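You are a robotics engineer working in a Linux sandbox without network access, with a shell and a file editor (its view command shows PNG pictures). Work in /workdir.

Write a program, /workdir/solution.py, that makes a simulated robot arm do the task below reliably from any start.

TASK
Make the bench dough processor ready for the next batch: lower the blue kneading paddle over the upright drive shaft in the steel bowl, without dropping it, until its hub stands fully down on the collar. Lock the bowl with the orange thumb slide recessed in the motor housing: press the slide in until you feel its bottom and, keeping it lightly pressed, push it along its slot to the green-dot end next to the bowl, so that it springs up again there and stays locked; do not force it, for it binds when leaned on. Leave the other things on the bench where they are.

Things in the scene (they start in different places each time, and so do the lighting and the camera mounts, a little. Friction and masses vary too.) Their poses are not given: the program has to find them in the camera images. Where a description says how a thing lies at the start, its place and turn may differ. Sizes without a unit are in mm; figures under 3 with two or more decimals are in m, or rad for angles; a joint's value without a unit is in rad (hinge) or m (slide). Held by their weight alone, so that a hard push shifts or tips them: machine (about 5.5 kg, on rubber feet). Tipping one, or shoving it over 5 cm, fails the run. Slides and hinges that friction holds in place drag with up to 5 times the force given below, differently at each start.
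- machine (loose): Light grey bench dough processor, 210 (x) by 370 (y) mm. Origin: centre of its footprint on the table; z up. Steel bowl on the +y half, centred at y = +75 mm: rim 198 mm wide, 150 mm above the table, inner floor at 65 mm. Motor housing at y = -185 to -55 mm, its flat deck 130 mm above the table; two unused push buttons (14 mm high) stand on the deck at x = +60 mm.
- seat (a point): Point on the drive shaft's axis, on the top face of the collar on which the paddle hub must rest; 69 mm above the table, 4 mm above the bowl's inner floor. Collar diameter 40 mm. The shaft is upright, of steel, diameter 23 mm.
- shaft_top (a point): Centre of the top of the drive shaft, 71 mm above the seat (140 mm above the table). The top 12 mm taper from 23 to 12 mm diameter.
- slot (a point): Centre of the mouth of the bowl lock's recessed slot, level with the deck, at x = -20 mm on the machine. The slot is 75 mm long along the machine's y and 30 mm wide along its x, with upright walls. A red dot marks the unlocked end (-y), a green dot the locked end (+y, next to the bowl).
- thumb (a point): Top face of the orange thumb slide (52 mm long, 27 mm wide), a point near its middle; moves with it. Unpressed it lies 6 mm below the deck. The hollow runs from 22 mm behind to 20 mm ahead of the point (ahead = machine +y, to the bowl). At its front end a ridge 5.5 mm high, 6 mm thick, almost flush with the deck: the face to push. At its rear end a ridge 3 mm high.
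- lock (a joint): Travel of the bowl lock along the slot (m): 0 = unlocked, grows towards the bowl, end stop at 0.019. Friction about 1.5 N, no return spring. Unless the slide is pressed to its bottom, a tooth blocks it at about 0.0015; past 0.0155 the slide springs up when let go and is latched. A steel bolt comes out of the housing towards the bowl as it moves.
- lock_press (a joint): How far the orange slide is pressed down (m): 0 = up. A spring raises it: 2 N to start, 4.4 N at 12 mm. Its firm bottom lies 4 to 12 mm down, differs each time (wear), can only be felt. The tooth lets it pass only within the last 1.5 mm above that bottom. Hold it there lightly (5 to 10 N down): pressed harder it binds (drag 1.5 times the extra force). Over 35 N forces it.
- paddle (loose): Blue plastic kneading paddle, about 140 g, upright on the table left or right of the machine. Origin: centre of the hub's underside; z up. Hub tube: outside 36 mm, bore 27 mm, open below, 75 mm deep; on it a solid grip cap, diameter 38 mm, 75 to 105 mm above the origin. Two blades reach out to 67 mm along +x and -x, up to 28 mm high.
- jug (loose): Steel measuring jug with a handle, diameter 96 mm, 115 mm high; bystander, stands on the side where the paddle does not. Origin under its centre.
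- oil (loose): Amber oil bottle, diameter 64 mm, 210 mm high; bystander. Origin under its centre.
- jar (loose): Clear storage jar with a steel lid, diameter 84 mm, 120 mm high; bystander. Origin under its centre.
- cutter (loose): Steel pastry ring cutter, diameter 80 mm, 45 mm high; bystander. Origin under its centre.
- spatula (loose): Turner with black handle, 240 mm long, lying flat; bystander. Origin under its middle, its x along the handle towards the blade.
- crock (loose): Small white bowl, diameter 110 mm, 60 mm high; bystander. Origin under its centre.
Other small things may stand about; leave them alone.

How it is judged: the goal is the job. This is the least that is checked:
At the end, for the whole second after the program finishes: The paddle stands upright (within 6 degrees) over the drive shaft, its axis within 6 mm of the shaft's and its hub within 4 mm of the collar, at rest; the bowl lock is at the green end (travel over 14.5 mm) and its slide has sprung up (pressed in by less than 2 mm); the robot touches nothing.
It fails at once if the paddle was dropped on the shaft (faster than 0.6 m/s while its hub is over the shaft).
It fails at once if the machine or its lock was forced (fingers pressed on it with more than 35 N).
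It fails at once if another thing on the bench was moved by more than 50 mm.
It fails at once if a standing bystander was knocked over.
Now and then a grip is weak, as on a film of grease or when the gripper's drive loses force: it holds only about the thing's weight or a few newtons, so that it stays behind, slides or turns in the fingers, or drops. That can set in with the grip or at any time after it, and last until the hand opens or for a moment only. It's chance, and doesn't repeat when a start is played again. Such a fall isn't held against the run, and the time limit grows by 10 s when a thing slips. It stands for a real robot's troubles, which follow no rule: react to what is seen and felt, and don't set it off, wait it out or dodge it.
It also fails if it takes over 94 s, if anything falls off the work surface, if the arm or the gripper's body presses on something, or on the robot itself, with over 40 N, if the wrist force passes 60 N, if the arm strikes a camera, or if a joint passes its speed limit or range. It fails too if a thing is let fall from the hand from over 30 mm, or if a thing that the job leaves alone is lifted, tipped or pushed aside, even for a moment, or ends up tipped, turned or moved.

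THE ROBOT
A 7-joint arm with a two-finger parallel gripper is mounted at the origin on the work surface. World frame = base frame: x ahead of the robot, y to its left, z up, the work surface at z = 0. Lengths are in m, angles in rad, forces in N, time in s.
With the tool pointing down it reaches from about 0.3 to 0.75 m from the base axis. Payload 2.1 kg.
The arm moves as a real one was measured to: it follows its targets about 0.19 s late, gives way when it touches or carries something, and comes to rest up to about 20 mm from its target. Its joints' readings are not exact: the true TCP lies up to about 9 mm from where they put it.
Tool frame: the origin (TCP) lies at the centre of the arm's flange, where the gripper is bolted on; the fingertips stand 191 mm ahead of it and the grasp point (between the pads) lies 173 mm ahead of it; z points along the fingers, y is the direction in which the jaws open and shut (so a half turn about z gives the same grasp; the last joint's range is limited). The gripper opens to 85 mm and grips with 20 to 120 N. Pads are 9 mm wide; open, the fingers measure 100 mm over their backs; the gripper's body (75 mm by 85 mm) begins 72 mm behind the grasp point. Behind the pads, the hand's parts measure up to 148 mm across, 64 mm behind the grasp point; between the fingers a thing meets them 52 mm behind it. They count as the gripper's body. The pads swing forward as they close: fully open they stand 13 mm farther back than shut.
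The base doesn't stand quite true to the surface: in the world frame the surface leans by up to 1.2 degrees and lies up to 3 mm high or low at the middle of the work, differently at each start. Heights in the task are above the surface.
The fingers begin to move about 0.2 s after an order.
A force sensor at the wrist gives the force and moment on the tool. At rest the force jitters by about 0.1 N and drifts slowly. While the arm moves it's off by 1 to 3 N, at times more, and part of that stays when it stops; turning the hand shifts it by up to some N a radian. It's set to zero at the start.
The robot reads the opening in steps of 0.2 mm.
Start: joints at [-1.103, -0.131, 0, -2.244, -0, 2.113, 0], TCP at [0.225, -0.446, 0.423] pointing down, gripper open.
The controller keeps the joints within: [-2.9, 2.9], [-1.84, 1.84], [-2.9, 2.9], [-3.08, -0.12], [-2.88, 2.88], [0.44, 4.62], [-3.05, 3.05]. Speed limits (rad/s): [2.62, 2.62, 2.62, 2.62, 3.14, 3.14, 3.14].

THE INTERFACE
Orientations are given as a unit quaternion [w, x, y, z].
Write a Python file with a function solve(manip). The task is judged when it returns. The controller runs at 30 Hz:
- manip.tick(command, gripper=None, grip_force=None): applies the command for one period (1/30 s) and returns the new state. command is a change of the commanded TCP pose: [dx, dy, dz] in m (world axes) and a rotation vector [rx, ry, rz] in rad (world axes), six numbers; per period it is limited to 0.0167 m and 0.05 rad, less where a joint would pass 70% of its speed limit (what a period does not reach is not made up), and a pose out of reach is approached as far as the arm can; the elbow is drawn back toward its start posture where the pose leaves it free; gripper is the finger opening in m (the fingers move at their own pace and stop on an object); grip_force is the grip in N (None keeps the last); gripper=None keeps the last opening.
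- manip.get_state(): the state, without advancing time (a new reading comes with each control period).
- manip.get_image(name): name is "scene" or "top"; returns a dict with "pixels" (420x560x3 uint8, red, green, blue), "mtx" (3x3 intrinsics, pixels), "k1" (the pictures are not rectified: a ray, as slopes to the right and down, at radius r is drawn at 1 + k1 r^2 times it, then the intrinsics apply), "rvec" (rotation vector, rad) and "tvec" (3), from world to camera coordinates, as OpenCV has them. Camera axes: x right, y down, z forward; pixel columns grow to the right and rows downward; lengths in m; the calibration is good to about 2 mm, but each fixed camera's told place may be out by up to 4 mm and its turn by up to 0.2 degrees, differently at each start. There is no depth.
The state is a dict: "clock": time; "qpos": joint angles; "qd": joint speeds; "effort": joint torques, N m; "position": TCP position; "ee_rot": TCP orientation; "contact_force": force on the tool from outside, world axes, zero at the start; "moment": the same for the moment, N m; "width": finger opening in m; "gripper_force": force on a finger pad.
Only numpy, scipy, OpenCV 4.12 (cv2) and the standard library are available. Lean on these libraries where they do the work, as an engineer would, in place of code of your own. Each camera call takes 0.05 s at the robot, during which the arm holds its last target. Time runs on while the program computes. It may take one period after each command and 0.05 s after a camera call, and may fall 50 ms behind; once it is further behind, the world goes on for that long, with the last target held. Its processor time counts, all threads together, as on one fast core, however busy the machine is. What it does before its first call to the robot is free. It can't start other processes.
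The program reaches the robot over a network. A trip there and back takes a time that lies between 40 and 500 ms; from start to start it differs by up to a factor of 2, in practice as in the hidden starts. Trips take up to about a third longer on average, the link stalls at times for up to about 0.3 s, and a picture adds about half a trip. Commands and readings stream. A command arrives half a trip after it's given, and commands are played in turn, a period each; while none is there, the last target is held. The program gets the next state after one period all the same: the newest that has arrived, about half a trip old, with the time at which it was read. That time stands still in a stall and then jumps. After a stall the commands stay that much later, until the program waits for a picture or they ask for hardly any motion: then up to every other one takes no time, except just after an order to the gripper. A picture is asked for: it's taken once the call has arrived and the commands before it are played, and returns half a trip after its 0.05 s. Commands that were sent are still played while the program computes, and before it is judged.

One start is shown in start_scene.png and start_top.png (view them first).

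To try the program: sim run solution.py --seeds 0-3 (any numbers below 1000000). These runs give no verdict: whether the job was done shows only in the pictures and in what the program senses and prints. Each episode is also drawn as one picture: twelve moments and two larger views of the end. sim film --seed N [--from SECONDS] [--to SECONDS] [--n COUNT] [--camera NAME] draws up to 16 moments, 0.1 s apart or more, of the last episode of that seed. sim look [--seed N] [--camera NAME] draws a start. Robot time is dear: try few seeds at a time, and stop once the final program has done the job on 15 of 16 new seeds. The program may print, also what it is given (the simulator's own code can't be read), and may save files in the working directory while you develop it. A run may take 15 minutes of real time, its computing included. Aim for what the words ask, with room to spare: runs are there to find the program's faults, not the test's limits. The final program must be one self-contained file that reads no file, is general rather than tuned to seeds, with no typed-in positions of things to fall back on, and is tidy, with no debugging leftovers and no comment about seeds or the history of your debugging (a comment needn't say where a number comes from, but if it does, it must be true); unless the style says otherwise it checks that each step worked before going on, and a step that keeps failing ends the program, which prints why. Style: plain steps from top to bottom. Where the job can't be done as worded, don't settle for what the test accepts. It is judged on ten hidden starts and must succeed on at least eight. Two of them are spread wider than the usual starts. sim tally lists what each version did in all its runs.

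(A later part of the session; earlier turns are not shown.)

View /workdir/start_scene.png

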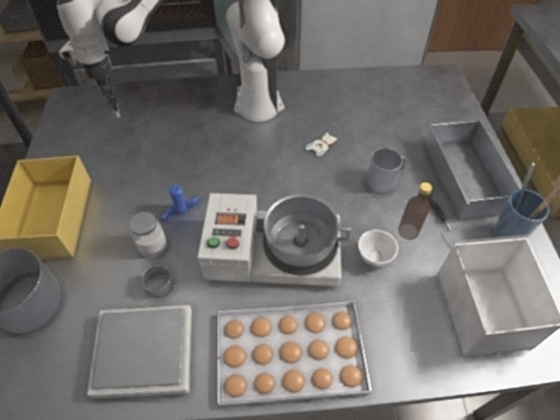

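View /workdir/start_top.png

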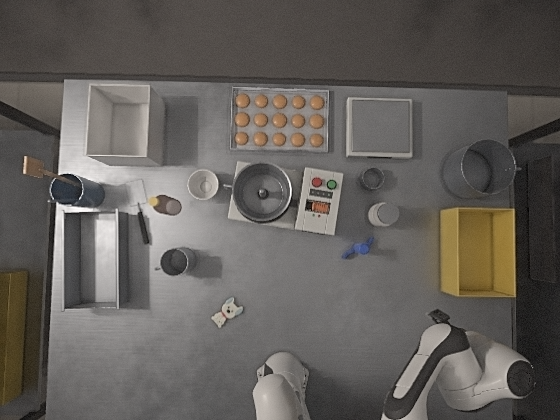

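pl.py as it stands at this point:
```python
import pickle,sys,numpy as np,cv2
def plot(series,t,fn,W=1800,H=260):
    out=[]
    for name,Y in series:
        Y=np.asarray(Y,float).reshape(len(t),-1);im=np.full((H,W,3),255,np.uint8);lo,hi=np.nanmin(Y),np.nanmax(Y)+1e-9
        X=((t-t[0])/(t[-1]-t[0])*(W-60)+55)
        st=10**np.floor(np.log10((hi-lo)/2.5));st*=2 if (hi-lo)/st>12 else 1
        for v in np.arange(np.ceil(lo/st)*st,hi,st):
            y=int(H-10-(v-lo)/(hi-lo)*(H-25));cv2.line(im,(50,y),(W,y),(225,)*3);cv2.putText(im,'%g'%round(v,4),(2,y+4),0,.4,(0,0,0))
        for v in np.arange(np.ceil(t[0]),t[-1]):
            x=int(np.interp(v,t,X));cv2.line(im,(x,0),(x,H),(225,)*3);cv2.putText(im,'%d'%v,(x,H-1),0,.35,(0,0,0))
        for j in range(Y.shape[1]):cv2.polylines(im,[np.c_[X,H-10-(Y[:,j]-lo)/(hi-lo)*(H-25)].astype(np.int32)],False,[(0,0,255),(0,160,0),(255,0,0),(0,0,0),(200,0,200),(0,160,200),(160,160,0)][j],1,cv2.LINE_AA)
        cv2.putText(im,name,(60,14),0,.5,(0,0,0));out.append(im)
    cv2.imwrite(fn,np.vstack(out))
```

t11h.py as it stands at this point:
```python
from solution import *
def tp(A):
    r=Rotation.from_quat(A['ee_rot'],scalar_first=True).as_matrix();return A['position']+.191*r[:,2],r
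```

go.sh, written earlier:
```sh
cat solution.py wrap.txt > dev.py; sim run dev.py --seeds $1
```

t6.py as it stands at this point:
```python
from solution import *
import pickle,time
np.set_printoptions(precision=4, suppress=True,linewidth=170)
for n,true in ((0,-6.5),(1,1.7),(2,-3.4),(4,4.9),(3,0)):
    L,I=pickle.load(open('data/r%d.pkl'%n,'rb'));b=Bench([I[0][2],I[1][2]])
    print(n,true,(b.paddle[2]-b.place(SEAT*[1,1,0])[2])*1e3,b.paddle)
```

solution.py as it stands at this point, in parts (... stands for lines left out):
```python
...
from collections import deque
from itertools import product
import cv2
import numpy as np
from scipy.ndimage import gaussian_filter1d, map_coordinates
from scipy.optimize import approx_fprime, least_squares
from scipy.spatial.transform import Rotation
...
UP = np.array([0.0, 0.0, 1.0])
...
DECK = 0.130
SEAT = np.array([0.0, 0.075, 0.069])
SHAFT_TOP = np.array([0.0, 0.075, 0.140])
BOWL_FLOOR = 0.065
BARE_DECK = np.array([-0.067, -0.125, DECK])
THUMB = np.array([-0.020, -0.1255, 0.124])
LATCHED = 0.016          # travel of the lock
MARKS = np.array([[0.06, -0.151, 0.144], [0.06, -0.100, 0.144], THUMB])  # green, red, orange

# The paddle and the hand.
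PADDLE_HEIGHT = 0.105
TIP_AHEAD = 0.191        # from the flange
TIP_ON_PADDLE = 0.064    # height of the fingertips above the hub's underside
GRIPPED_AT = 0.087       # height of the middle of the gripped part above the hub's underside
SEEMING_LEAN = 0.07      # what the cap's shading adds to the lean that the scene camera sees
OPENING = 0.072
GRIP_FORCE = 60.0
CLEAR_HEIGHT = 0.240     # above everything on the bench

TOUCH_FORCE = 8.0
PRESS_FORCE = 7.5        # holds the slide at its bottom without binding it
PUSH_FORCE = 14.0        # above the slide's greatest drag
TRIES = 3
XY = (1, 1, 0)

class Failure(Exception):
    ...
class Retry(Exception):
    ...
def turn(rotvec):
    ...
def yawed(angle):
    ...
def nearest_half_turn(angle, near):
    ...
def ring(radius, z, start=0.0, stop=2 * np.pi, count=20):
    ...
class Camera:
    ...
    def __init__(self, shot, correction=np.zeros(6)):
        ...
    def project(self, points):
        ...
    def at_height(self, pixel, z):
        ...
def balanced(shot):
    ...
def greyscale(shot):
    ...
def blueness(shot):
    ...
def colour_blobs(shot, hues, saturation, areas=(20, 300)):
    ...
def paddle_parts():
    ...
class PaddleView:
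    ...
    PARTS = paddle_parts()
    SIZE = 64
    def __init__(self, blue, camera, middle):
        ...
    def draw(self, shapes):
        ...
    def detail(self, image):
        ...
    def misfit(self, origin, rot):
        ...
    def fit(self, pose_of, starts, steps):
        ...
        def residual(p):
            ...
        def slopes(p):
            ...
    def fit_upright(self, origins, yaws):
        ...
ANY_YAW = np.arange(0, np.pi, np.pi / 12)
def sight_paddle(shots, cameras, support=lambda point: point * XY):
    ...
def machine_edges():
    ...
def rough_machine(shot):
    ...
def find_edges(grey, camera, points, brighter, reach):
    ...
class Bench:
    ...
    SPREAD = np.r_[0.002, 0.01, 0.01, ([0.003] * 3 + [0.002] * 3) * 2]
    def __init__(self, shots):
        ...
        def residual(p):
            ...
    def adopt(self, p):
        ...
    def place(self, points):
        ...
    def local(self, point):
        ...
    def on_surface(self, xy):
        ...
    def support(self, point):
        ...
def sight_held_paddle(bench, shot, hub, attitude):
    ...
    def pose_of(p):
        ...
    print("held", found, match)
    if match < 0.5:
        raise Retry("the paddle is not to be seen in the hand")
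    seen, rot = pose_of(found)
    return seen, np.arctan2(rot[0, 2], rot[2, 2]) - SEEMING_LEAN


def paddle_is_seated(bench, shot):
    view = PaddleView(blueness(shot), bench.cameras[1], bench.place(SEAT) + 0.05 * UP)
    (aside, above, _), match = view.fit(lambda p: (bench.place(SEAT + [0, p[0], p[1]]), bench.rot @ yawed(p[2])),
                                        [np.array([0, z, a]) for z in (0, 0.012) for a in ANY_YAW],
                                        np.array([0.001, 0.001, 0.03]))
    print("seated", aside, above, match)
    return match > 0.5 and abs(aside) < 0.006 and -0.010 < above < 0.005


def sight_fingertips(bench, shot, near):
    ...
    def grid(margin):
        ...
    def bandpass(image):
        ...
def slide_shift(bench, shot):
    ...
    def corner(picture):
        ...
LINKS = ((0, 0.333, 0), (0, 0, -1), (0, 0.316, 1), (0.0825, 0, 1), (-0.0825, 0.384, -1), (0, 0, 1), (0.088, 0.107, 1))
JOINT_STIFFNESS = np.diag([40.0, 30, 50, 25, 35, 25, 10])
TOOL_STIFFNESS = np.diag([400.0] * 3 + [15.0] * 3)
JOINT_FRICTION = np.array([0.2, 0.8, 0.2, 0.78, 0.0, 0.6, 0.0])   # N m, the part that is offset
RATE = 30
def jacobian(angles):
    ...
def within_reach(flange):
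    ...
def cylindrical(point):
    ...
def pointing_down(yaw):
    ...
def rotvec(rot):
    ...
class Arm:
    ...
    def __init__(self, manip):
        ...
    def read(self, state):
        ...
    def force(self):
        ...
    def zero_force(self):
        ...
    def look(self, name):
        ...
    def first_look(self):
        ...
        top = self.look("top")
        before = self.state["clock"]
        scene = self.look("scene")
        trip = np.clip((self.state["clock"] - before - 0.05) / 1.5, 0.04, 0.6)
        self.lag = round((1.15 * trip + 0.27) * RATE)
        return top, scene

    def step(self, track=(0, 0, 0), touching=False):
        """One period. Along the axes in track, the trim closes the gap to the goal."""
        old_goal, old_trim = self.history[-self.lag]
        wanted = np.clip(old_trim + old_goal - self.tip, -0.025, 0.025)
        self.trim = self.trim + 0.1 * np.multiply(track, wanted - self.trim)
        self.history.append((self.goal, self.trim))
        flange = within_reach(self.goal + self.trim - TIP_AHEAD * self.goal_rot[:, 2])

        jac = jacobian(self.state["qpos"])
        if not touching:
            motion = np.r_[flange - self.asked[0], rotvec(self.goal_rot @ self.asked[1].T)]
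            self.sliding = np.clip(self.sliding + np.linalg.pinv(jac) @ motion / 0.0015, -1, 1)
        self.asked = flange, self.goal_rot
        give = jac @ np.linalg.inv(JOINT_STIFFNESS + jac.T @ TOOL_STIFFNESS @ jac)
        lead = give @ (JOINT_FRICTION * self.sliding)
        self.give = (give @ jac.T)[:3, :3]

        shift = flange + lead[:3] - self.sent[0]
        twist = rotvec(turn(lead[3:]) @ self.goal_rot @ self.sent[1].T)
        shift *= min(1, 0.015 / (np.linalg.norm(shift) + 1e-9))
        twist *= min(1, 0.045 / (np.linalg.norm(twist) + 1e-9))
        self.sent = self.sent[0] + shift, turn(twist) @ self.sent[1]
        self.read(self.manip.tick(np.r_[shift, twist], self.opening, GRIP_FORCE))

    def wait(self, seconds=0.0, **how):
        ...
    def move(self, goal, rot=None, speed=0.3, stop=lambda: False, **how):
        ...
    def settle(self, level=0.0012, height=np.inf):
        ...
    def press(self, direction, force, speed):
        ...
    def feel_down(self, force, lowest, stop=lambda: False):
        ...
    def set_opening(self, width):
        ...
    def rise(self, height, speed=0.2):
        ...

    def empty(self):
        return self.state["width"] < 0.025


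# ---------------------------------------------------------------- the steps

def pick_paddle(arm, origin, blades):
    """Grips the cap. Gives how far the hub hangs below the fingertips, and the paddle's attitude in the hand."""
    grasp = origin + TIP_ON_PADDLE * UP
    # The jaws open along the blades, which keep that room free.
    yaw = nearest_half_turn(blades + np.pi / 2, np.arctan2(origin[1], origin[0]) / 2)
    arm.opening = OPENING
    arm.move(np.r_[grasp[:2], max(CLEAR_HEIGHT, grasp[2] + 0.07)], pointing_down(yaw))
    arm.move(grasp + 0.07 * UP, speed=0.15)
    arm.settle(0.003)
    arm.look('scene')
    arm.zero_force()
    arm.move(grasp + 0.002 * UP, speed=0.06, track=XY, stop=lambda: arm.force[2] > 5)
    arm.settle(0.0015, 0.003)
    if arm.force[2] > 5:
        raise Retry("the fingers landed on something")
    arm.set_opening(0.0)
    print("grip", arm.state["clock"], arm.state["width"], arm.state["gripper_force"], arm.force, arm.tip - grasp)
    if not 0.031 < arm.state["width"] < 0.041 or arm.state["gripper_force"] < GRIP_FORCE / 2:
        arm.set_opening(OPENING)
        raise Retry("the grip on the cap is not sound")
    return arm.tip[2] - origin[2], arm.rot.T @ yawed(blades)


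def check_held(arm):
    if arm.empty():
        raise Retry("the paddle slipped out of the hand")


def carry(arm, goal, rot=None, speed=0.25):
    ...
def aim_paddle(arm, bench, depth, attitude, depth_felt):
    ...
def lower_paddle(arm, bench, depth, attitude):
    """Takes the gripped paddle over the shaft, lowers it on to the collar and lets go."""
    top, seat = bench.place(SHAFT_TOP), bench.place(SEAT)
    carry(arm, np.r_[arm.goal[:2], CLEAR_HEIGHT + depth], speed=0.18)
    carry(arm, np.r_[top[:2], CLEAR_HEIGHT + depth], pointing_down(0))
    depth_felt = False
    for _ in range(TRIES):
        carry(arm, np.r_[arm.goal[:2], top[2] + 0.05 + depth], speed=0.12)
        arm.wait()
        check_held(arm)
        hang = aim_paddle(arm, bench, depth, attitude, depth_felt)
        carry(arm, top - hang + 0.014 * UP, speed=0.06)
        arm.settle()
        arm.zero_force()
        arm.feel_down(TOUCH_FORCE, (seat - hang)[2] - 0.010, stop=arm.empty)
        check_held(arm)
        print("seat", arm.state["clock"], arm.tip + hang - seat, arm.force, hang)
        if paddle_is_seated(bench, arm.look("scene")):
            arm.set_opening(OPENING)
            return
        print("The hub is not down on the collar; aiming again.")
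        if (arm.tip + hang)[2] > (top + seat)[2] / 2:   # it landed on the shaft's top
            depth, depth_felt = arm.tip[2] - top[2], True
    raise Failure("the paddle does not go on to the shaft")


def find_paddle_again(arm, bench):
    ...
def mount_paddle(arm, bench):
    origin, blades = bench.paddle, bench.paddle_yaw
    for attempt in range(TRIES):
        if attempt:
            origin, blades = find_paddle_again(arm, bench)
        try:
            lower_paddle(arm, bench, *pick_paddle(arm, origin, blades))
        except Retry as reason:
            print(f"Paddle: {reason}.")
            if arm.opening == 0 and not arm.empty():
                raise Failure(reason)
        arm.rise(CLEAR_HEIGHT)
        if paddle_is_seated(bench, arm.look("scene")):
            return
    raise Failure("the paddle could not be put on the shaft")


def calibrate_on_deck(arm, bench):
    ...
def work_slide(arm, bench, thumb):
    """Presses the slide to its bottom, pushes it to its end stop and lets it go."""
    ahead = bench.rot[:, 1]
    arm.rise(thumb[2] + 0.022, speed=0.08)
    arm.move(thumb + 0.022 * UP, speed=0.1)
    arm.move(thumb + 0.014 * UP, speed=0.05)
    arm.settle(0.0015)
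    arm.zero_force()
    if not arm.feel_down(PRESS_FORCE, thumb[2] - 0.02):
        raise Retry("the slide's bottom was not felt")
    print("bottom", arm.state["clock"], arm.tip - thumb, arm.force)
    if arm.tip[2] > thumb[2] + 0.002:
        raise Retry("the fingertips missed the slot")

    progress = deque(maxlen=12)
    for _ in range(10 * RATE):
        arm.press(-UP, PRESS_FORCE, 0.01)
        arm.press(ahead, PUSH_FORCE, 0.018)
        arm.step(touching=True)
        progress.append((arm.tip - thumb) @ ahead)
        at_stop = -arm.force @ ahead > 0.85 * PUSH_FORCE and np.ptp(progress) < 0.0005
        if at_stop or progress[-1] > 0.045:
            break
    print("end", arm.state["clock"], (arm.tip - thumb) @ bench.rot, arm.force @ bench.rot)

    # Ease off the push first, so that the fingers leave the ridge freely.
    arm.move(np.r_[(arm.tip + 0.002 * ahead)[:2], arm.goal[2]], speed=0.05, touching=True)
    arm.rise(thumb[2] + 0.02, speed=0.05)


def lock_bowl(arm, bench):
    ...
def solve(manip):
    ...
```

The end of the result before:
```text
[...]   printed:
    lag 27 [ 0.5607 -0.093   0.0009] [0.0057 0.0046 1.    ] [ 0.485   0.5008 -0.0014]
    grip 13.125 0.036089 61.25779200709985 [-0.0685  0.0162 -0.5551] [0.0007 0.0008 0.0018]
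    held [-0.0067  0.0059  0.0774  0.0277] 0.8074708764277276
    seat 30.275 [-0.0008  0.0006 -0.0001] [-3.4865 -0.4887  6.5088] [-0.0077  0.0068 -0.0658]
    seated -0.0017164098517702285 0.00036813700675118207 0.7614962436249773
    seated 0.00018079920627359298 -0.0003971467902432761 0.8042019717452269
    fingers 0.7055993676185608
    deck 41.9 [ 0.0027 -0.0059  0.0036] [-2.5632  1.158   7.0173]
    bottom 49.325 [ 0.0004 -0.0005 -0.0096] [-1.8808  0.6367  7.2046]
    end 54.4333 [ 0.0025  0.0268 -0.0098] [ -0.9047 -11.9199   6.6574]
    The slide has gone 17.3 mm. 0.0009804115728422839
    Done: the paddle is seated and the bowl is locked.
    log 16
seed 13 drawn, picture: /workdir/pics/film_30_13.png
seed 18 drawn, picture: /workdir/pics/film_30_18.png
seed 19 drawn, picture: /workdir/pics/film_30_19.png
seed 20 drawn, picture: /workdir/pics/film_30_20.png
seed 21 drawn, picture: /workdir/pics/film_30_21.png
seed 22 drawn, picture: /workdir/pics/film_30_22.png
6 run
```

```bash
cd /workdir; cat > t13.py <<'E'
from solution import *
from pl import *
from t11h import tp
out=[];o2=[];S=[]
for n in range(11,17):
    L,I=pickle.load(open('data/r%d.pkl'%n,'rb'));b=Bench([I[0][2],I[1][2]]);nme,k,im=I[2];p,r=tp(L[k])
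    c=b.cameras[1].project(p+.03*UP);f=lambda x:cv2.resize(cv2.getRectSubPix(x,(75,100),tuple(c)),None,fx=4,fy=4,interpolation=cv2.INTER_CUBIC)
    x=f(im['pixels'])
    for s in (1,-1):
        q=(b.cameras[1].project(p+s*.04*r[:,1]-.008*r[:,2])-c)*4+[150,200];cv2.circle(x,tuple(q.astype(int)),2,(255,0,0),-1)
    out.append(x);o2.append(np.repeat(np.clip((f(greyscale(im))/f(greyscale(I[1][2]))-.2)*200,0,255).astype(np.uint8)[...,None],3,2))
    M=L[-200:-20];a=np.array([b.local(tp(l)[0])-THUMB for l in M])*1e3;F=np.array([(l['contact_force']-l['tare'])@b.rot for l in M])
    if n in(11,12,13,15):S.append(('%d'%n,np.c_[np.clip(a-a[np.argmin(F[:,1])],-13,13),F]))
cv2.imwrite('w.png',np.vstack([np.hstack(out),np.hstack(o2)])[...,::-1]);plot(S,np.arange(180)/30,'v.png',W=1200,H=300)
E
python3 t13.py
```

View /workdir/w.png

View /workdir/v.png

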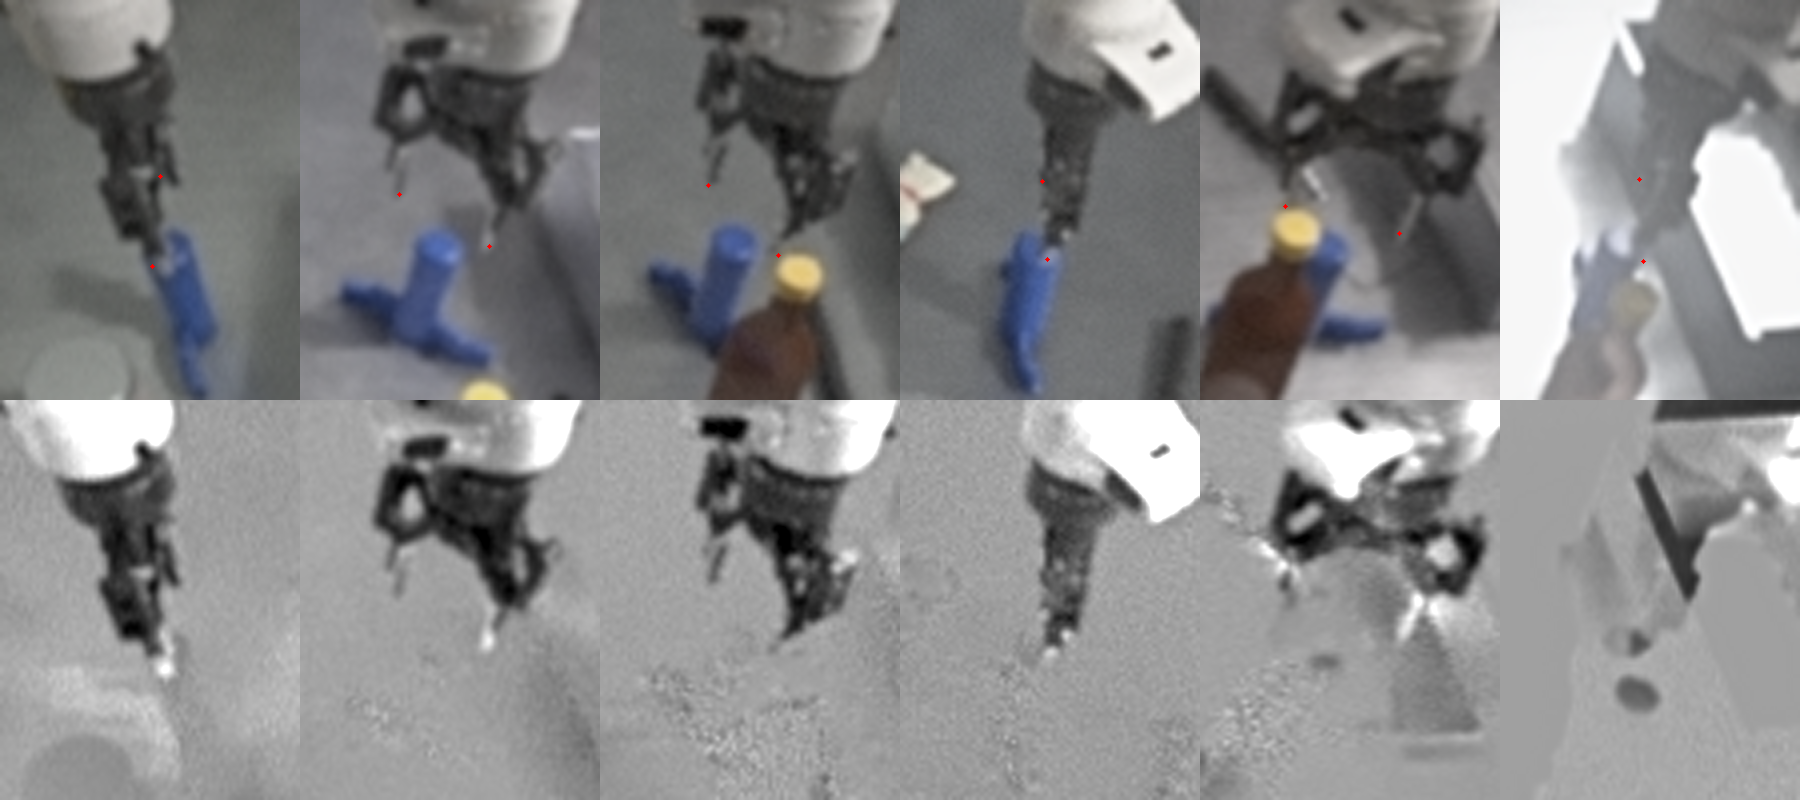

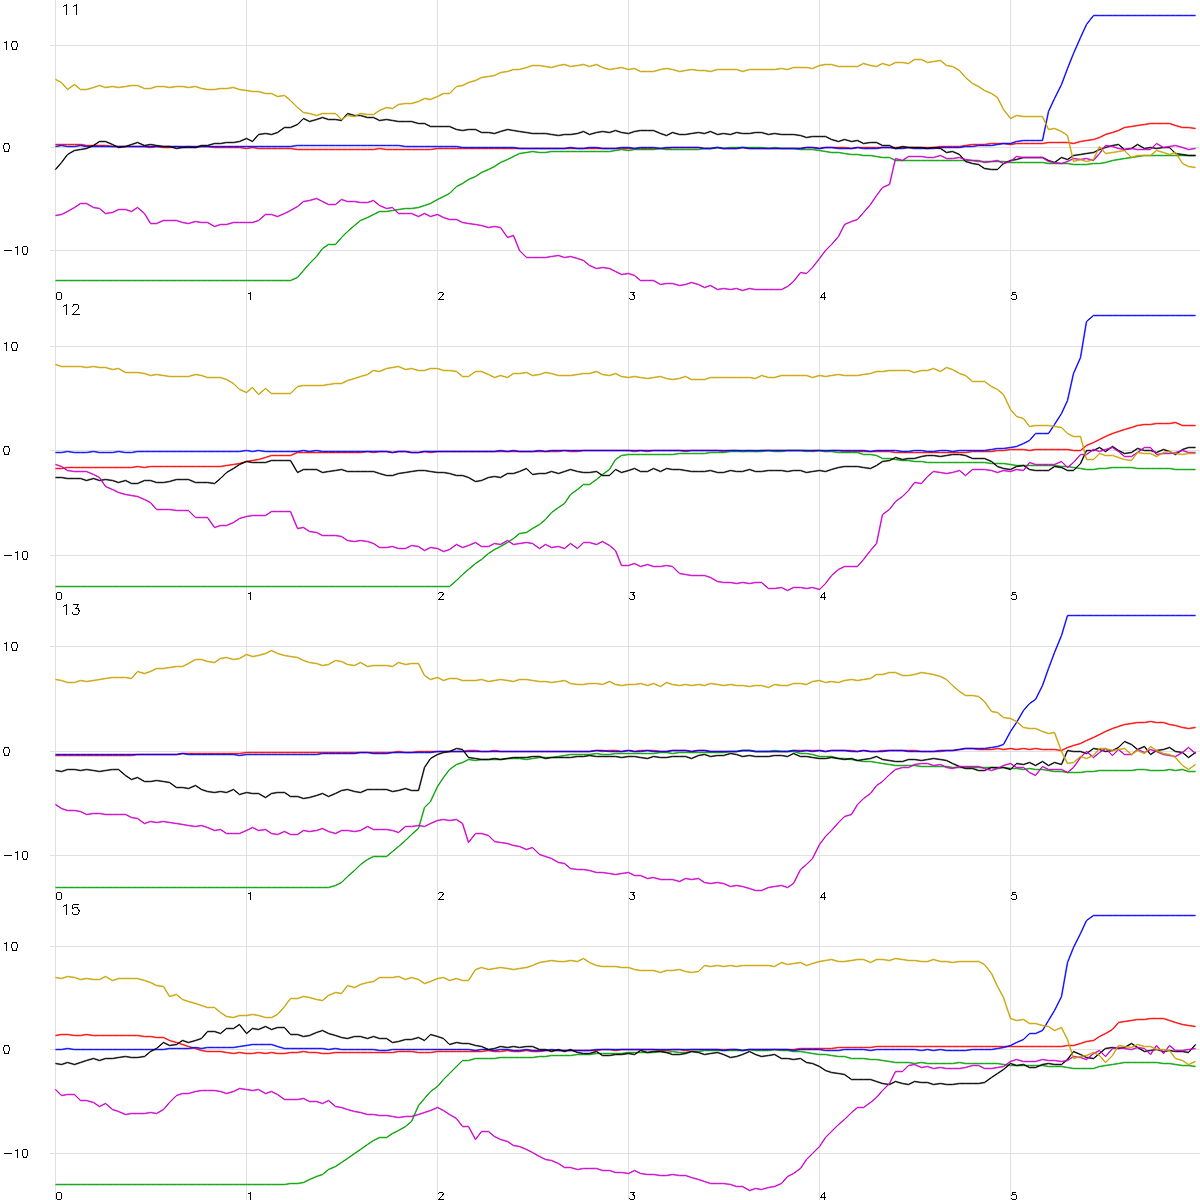

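```bash
cd /workdir; python3 - <<'E'
s=open('solution.py').read()
def rep(a,b):
    global s
    assert s.count(a)==1,a
    s=s.replace(a,b)
def sub(a,b,new):
    global s
    i=s.index(a);j=s.index(b,i);s=s[:i]+new+s[j:]
sub("def pick_paddle","def check_held",'''def reach_paddle(arm, origin, blades):
    """Brings the open fingers down around the cap."""
    grasp = origin + TIP_ON_PADDLE * UP
    # The jaws open along the blades, which keep that room free.
    yaw = nearest_half_turn(blades + np.pi / 2, np.arctan2(origin[1], origin[0]) / 2)
    arm.opening = OPENING
    arm.move(np.r_[grasp[:2], max(CLEAR_HEIGHT, grasp[2] + 0.07)], pointing_down(yaw))
    arm.move(grasp + 0.07 * UP, speed=0.15)
    arm.settle(0.003)
    arm.zero_force()
    arm.move(grasp, speed=0.06, track=XY, stop=lambda: arm.force[2] > 5)
    arm.settle(0.0015, 0.003)
    if arm.force[2] > 5:
        raise Retry("the fingers landed on something")


def centre_on_cap(arm):
    """The narrow pads gauge the round cap: if it reads too thin they are off its middle, and try beside."""
    start = arm.goal
    for shift in (0, 0.007, -0.007, 0.014, -0.014):
        if shift:
            arm.set_opening(OPENING)
            arm.move(start + shift * arm.goal_rot[:, 0], speed=0.05)
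            arm.settle(0.002)
        arm.set_opening(GAUGE_OPENING)
        print("gauge", shift, arm.state["clock"], arm.state["width"], arm.state["gripper_force"])
        if CAP_READS[0] < arm.state["width"] < CAP_READS[1]:
            return
    arm.set_opening(OPENING)
    raise Retry("the cap is not between the pads")


def grip_cap(arm):
    for _ in range(TRIES):
        arm.set_opening(0.0)
        print("grip", arm.state["clock"], arm.state["width"], arm.state["gripper_force"])
        if not arm.weak():
            return
        print("The grip is weak; gripping again.")
        arm.set_opening(OPENING)
    raise Retry("the grip stays weak")


def lift_paddle(arm, depth):
    """Lifts the paddle clear, or puts it back if the grip fails on the way."""
    start, height = arm.goal, arm.tip[2]
    arm.move(np.r_[start[:2], CLEAR_HEIGHT + depth], speed=0.18, stop=arm.weak)
    if arm.weak():
        arm.wait()
        check_held(arm)
        arm.move(start + 0.04 * UP, speed=0.15, stop=arm.empty)
        check_held(arm)
        arm.zero_force()
        arm.feel_down(TOUCH_FORCE, height, stop=arm.empty)
        arm.set_opening(OPENING)
        raise Retry("the grip grew weak, so the paddle was put back")


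''')
rep('''    carry(arm, np.r_[arm.goal[:2], CLEAR_HEIGHT + depth], speed=0.18)
''','')
rep('''            lower_paddle(arm, bench, *pick_paddle(arm, origin, blades))
''','''            reach_paddle(arm, origin, blades)
            centre_on_cap(arm)
            grip_cap(arm)
            depth, attitude = arm.tip[2] - origin[2], arm.rot.T @ yawed(blades)   # of the hub, in the hand
            lift_paddle(arm, depth)
            lower_paddle(arm, bench, depth, attitude)
''')
rep("TIP_ON_PADDLE = 0.064 ","TIP_ON_PADDLE = 0.065 ")
rep("OPENING = 0.072\n","""OPENING = 0.072
GAUGE_OPENING = 0.033    # too wide to squeeze out a cap that is caught by its edge
CAP_READS = 0.0353, 0.041   # the width read across the cap's middle; the pads give by about 2 mm
""")
rep('''        return self.state["width"] < 0.025
''','''        return self.state["width"] < 0.025

    def weak(self):
        return self.empty() or self.state["gripper_force"] < GRIP_FORCE / 2
''')
rep('''    def step(self, track=(0, 0, 0), touching=False):
        """One period. Along the axes in track, the trim closes the gap to the goal."""''','''    def step(self, track=0, free=1):
        """One period. Both arguments pick world axes: along track the trim closes the gap to
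        the goal, and along free the fingertips can follow it, so that joint friction is offset."""''')
rep('''        if not touching:
            motion = np.r_[flange - self.asked[0], rotvec(self.goal_rot @ self.asked[1].T)]
            self.sliding = np.clip(self.sliding + np.linalg.pinv(jac) @ motion / 0.0015, -1, 1)
''','''        motion = np.r_[(flange - self.asked[0]) * free, rotvec(self.goal_rot @ self.asked[1].T)]
        self.sliding = np.clip(self.sliding + np.linalg.pinv(jac) @ motion / 0.0015, -1, 1)
''')
rep('''        arm.press(ahead, PUSH_FORCE, 0.018)
        arm.step(touching=True)''','''        arm.press(ahead, PUSH_FORCE, 0.014)
        arm.step(free=XY)''')
rep("0.002 * ahead)[:2], arm.goal[2]], speed=0.05, touching=True)","0.004 * ahead)[:2], arm.goal[2]], speed=0.05, free=0)")
rep("def paddle_is_seated(bench, shot):","def paddle_is_seated(bench, shot, slack=0.005):")
rep("-0.010 < above < 0.005","-0.010 < above < slack")
rep('''        if paddle_is_seated(bench, arm.look("scene")):
            arm.set_opening''','''        # The hand's shadow blurs the picture's verdict, so it need only agree roughly with the touch.
        at_collar = abs((arm.tip + hang - seat)[2]) < 0.005
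        if paddle_is_seated(bench, arm.look("scene"), 0.012 if at_collar else 0.005):
            arm.set_opening''')
open('solution.py','w').write(s)
E
cat > t14.py <<'E'
from solution import *
import pickle,glob
np.set_printoptions(precision=2, suppress=True,linewidth=170)
for f in sorted(glob.glob('data/[gr]*.pkl')):
    d=pickle.load(open(f,'rb'));sh=[d['im'][k][1] for k in (0,1)] if 'g' in f else [d[1][k][2] for k in (0,1)]
    B=cv2.GaussianBlur(blueness(sh[0]),(0,0),3);_,m,_,c=cv2.minMaxLoc(B);cv2.circle(B,c,30,0,-1);_,m2,_,c2=cv2.minMaxLoc(B)
    s=sight_paddle(sh,[Camera(x) for x in sh]);b=Bench(sh);P,N=machine_edges()
    print(f,round(m),round(m2),c2,np.round([s[0][2],s[1][2]],2),[round(find_edges(greyscale(x),c,b.place(P),N@b.rot.T,1.5)[0].mean(),2) for x,c in zip(sh,b.cameras)],[len(colour_blobs(sh[0],*c)) for c in (((95, 170), 0.16), ((-20, 9), 0.3), ((10, 40), 0.35))],(np.array(rough_machine(sh[0]))-[*b.origin[:2],b.yaw])*1e3)
E
python3 t14.py | sed 's/np.float64//g'; sh go.sh 12,13,16,21
```

```text
data/g0.pkl 40 14 (70, 193) [0.93 0.92] [(1.0), (0.94)] [1, 1, 18] [-2.19 -1.94 -9.62]
data/g1.pkl 47 15 (47, 192) [0.94 0.78] [(0.97), (0.94)] [1, 1, 18] [-5.36  3.    7.7 ]
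data/g10.pkl 38 15 (72, 193) [0.9  0.85] [(1.0), (1.0)] [1, 1, 21] [0.88 0.06 2.33]
data/g11.pkl 47 13 (76, 190) [0.91 0.93] [(0.98), (0.98)] [1, 1, 18] [ -0.26   3.41 -23.1 ]
data/g2.pkl 42 13 (73, 189) [0.92 0.86] [(1.0), (0.95)] [1, 1, 18] [-4.23 -3.52 22.59]
data/g3.pkl 39 12 (68, 207) [0.92 0.85] [(0.99), (0.97)] [1, 1, 18] [-1.02  0.82 -0.24]
data/g4.pkl 40 13 (75, 188) [0.91 0.84] [(0.99), (1.0)] [1, 1, 22] [-1.98 -1.04 -9.85]
data/g5.pkl 32 11 (73, 203) [0.86 0.81] [(0.93), (0.93)] [1, 1, 17] [-3.13 -0.4  23.17]
data/g6.pkl 43 15 (67, 193) [0.92 0.88] [(0.93), (0.92)] [1, 1, 18] [ -1.59   0.72 -14.02]
data/g7.pkl 49 16 (77, 190) [0.95 0.88] [(0.98), (0.95)] [1, 1, 18] [ -0.49  -1.87 -11.12]
data/g8.pkl 36 11 (75, 194) [0.91 0.86] [(0.99), (1.0)] [1, 1, 21] [-3.52  0.44  2.58]
data/g9.pkl 39 8 (98, 201) [0.9  0.83] [(1.0), (0.93)] [1, 1, 17] [-1.59 -0.79 -8.25]
data/r0.pkl 40 14 (70, 193) [0.93 0.92] [(1.0), (0.95)] [1, 1, 18] [-2.14 -1.89 -9.56]
data/r1.pkl 47 15 (47, 192) [0.94 0.78] [(0.97), (0.94)] [1, 1, 18] [-5.36  3.    7.7 ]
data/r10.pkl 33 13 (66, 188) [0.86 0.91] [(0.99), (0.98)] [1, 1, 17] [-10.09  -0.73  23.55]
data/r11.pkl 37 12 (68, 193) [0.9  0.87] [(0.99), (1.0)] [1, 1, 17] [-4.38 -0.12 11.76]
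data/r12.pkl 39 12 (69, 193) [0.89 0.91] [(1.0), (1.0)] [1, 1, 18] [-2.85  0.97  5.12]
data/r13.pkl 29 9 (58, 195) [0.82 0.82] [(0.99), (0.93)] [1, 1, 23] [ 0.53  1.54 -2.86]
data/r14.pkl 50 14 (63, 193) [0.95 0.95] [(0.99), (1.0)] [1, 1, 18] [ -1.31   0.04 -17.61]
data/r15.pkl 22 9 (56, 179) [0.69 0.44] [(1.0), (0.95)] [1, 1, 18] [-2.7   1.69 14.86]
data/r16.pkl 37 10 (81, 197) [0.92 0.42] [(0.93), (1.0)] [1, 1, 18] [-4.37 -1.39 14.33]
data/r2.pkl 40 13 (75, 188) [0.91 0.84] [(0.99), (1.0)] [1, 1, 22] [-1.98 -1.04 -9.85]
data/r3.pkl 36 11 (75, 194) [0.91 0.86] [(0.99), (1.0)] [1, 1, 21] [-3.52  0.44  2.58]
data/r4.pkl 43 15 (67, 193) [0.92 0.88] [(0.93), (0.92)] [1, 1, 18] [ -1.59   0.72 -14.02]
data/r5.pkl 42 14 (63, 186) [0.91 0.85] [(1.0), (0.96)] [1, 1, 18] [ -3.03   3.12 -12.01]
data/r6.pkl 43 12 (71, 198) [0.93 0.89] [(0.92), (1.0)] [1, 1, 18] [-0.77  0.95 -1.2 ]
data/r7.pkl 37 12 (68, 193) [0.9  0.87] [(0.99), (1.0)] [1, 1, 17] [-4.38 -0.12 11.76]
data/r8.pkl 41 11 (70, 205) [0.87 0.91] [(1.0), (0.96)] [1, 1, 13] [-1.02 -2.48 -1.82]
data/r9.pkl 43 15 (75, 197) [0.86 0.79] [(0.94), (0.96)] [1, 1, 18] [-5.85 -1.87  1.06]
seed 12: ran (56.78 s, 0.56 s of it while the program computed)
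  peaks (forces smoothed over 0.04 s; joint_speed as a share of its limit): {'wrist_N': 15.45, 'joint_speed': 0.32}
  printed:
    lag 19 [0.6051 0.0564 0.0013] [-0.0065  0.0064  1.    ] [ 0.4309 -0.4244  0.0032]
    gauge 0 10.6 0.034730000000000004 58.446091821124355
    gauge 0.007 13.8083 0.033069 0.0
    gauge -0.007 17.2833 0.036391 59.96030342968879
    grip 18.25 0.036391 59.96290077760932
    held [ 0.0005  0.0016  0.0895 -0.0105] 0.8519185388952963
    seat 32.5833 [0.0008 0.0004 0.005 ] [-0.7026 -0.3969  6.4146] [-0.0009  0.0034 -0.0612]
    seated 0.0012613307573402616 0.0017968095644651854 0.6580810743991321
    seated 5.666408588316382e-05 -0.00014062727591270826 0.727851900238772
    fingers 0.7416495084762573
    deck 41.9333 [-0.0002 -0.0046  0.005 ] [-2.9744  0.8016  6.9824]
    bottom 46.6833 [ 0.0016 -0.0001 -0.0051] [-2.2639  0.1529  7.2116]
    end 51.2667 [ 0.0019  0.0273 -0.0053] [ -1.9376 -11.9765   8.0966]
    The slide has gone 18.5 mm. 0.00034698012599110247
    Done: the paddle is seated and the bowl is locked.
    log 18
seed 13: ran (58.71 s, 0.35 s of it while the program computed)
  peaks (forces smoothed over 0.04 s; joint_speed as a share of its limit): {'wrist_N': 16.27, 'joint_speed': 0.4}
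  printed:
    lag 26 [0.5249 0.0632 0.0016] [ 0.0005 -0.0038  1.    ] [ 0.4693 -0.2861  0.0003]
    gauge 0 8.2583 0.034579000000000006 58.64868068164405
    gauge 0.007 13.1 0.03624 60.073223852688784
    grip 14.3 0.03624 60.059206369584714
    held [0.0044 0.002  0.0752 0.0022] 0.8544102914307363
    seat 31.0333 [ 0.0002 -0.0012  0.0006] [-1.7718 -2.1095  6.7302] [ 0.0035  0.0013 -0.0624]
    seated -0.0002769203155248051 0.0020843492053817365 0.696140107734712
    seated -0.0007215597613722599 -0.003120478578812371 0.7697647981773748
    fingers 0.7421494722366333
    deck 41.95 [-0.002  -0.0045  0.0044] [-2.7067  0.1704  7.0794]
    bottom 47.5917 [ 0.0009 -0.     -0.0088] [-1.874   0.4647  6.5673]
    end 52.8417 [ 0.0012  0.0272 -0.009 ] [ -2.193  -11.9603   8.1498]
    The slide has gone 17.3 mm. 0.0009273391924945988
    Done: the paddle is seated and the bowl is locked.
    log 20
seed 16: ran (53.95 s, 0.41 s of it while the program computed)
  peaks (forces smoothed over 0.04 s; joint_speed as a share of its limit): {'wrist_N': 15.45, 'joint_speed': 0.25}
  printed:
    lag 19 [ 0.5553 -0.1086  0.0027] [0.0066 0.0146 0.9999] [ 0.4342 -0.4657  0.0087]
    gauge 0 9.3833 0.035183000000000006 58.71639795303054
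    gauge 0.007 12.475 0.033371000000000005 15.60705353150297
    gauge -0.007 16.425 0.03624 60.288208210058656
    grip 17.375 0.03624 60.349592865113664
    held [ 0.0048  0.0061  0.1024 -0.033 ] 0.8633889287733937
    seat 30.2 [0.0031 0.0012 0.0079] [-0.4406 -0.052   6.7498] [ 0.0037  0.0066 -0.0657]
    seated -0.0004577362906197999 0.0031873442046758994 0.7154330653050546
    seated 0.0007915930771366074 0.0006641550749631041 0.7719999168670368
    fingers 0.6920787692070007
    deck 38.5083 [-0.0007 -0.0051  0.005 ] [-2.5757  0.9992  7.1589]
    bottom 43.7833 [ 0.0008 -0.0003 -0.01  ] [-2.0888  0.9813  7.1053]
    end 48.5167 [ 0.0031  0.0272 -0.01  ] [ -2.2643 -12.0503   7.1654]
    The slide has gone 18.3 mm. 0.0
    Done: the paddle is seated and the bowl is locked.
    log 19
seed 21: ran (52.58 s, 0.53 s of it while the program computed)
  peaks (forces smoothed over 0.04 s; joint_speed as a share of its limit): {'wrist_N': 15.16, 'joint_speed': 0.28}
  printed:
    lag 22 [0.5845 0.0904 0.0022] [0.0118 0.0102 0.9999] [ 0.5565  0.4371 -0.0011]
    gauge 0 12.0 0.03624 61.43372996826656
    grip 13.1 0.03624 61.393788016430335
    held [-0.0021  0.0062  0.0658  0.0424] 0.8414818994566364
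    seat 26.5667 [-0.0007 -0.0005 -0.0009] [-3.5406 -1.6382  6.694 ] [-0.0025  0.0039 -0.0661]
    seated -0.0002043959388753978 0.0013007880665569381 0.7892585236092541
    seated -0.0005845757235371839 -0.0014608015578756214 0.8433317223267147
    fingers 0.6476106643676758
    deck 36.4833 [-0.0023 -0.0046  0.0035] [-2.9786 -0.3832  6.8872]
    bottom 42.475 [ 0.0007 -0.0002 -0.0081] [-1.873   0.144   6.6668]
    end 47.025 [ 0.0023  0.0264 -0.008 ] [ -1.5547 -11.9073   7.3278]
    The slide has gone 17.5 mm. 0.0003289601364309838
    Done: the paddle is seated and the bowl is locked.
    log 17
seed 12 drawn, picture: /workdir/pics/film_34_12.png
seed 13 drawn, picture: /workdir/pics/film_34_13.png
seed 16 drawn, picture: /workdir/pics/film_34_16.png
seed 21 drawn, picture: /workdir/pics/film_34_21.png
4 run
```

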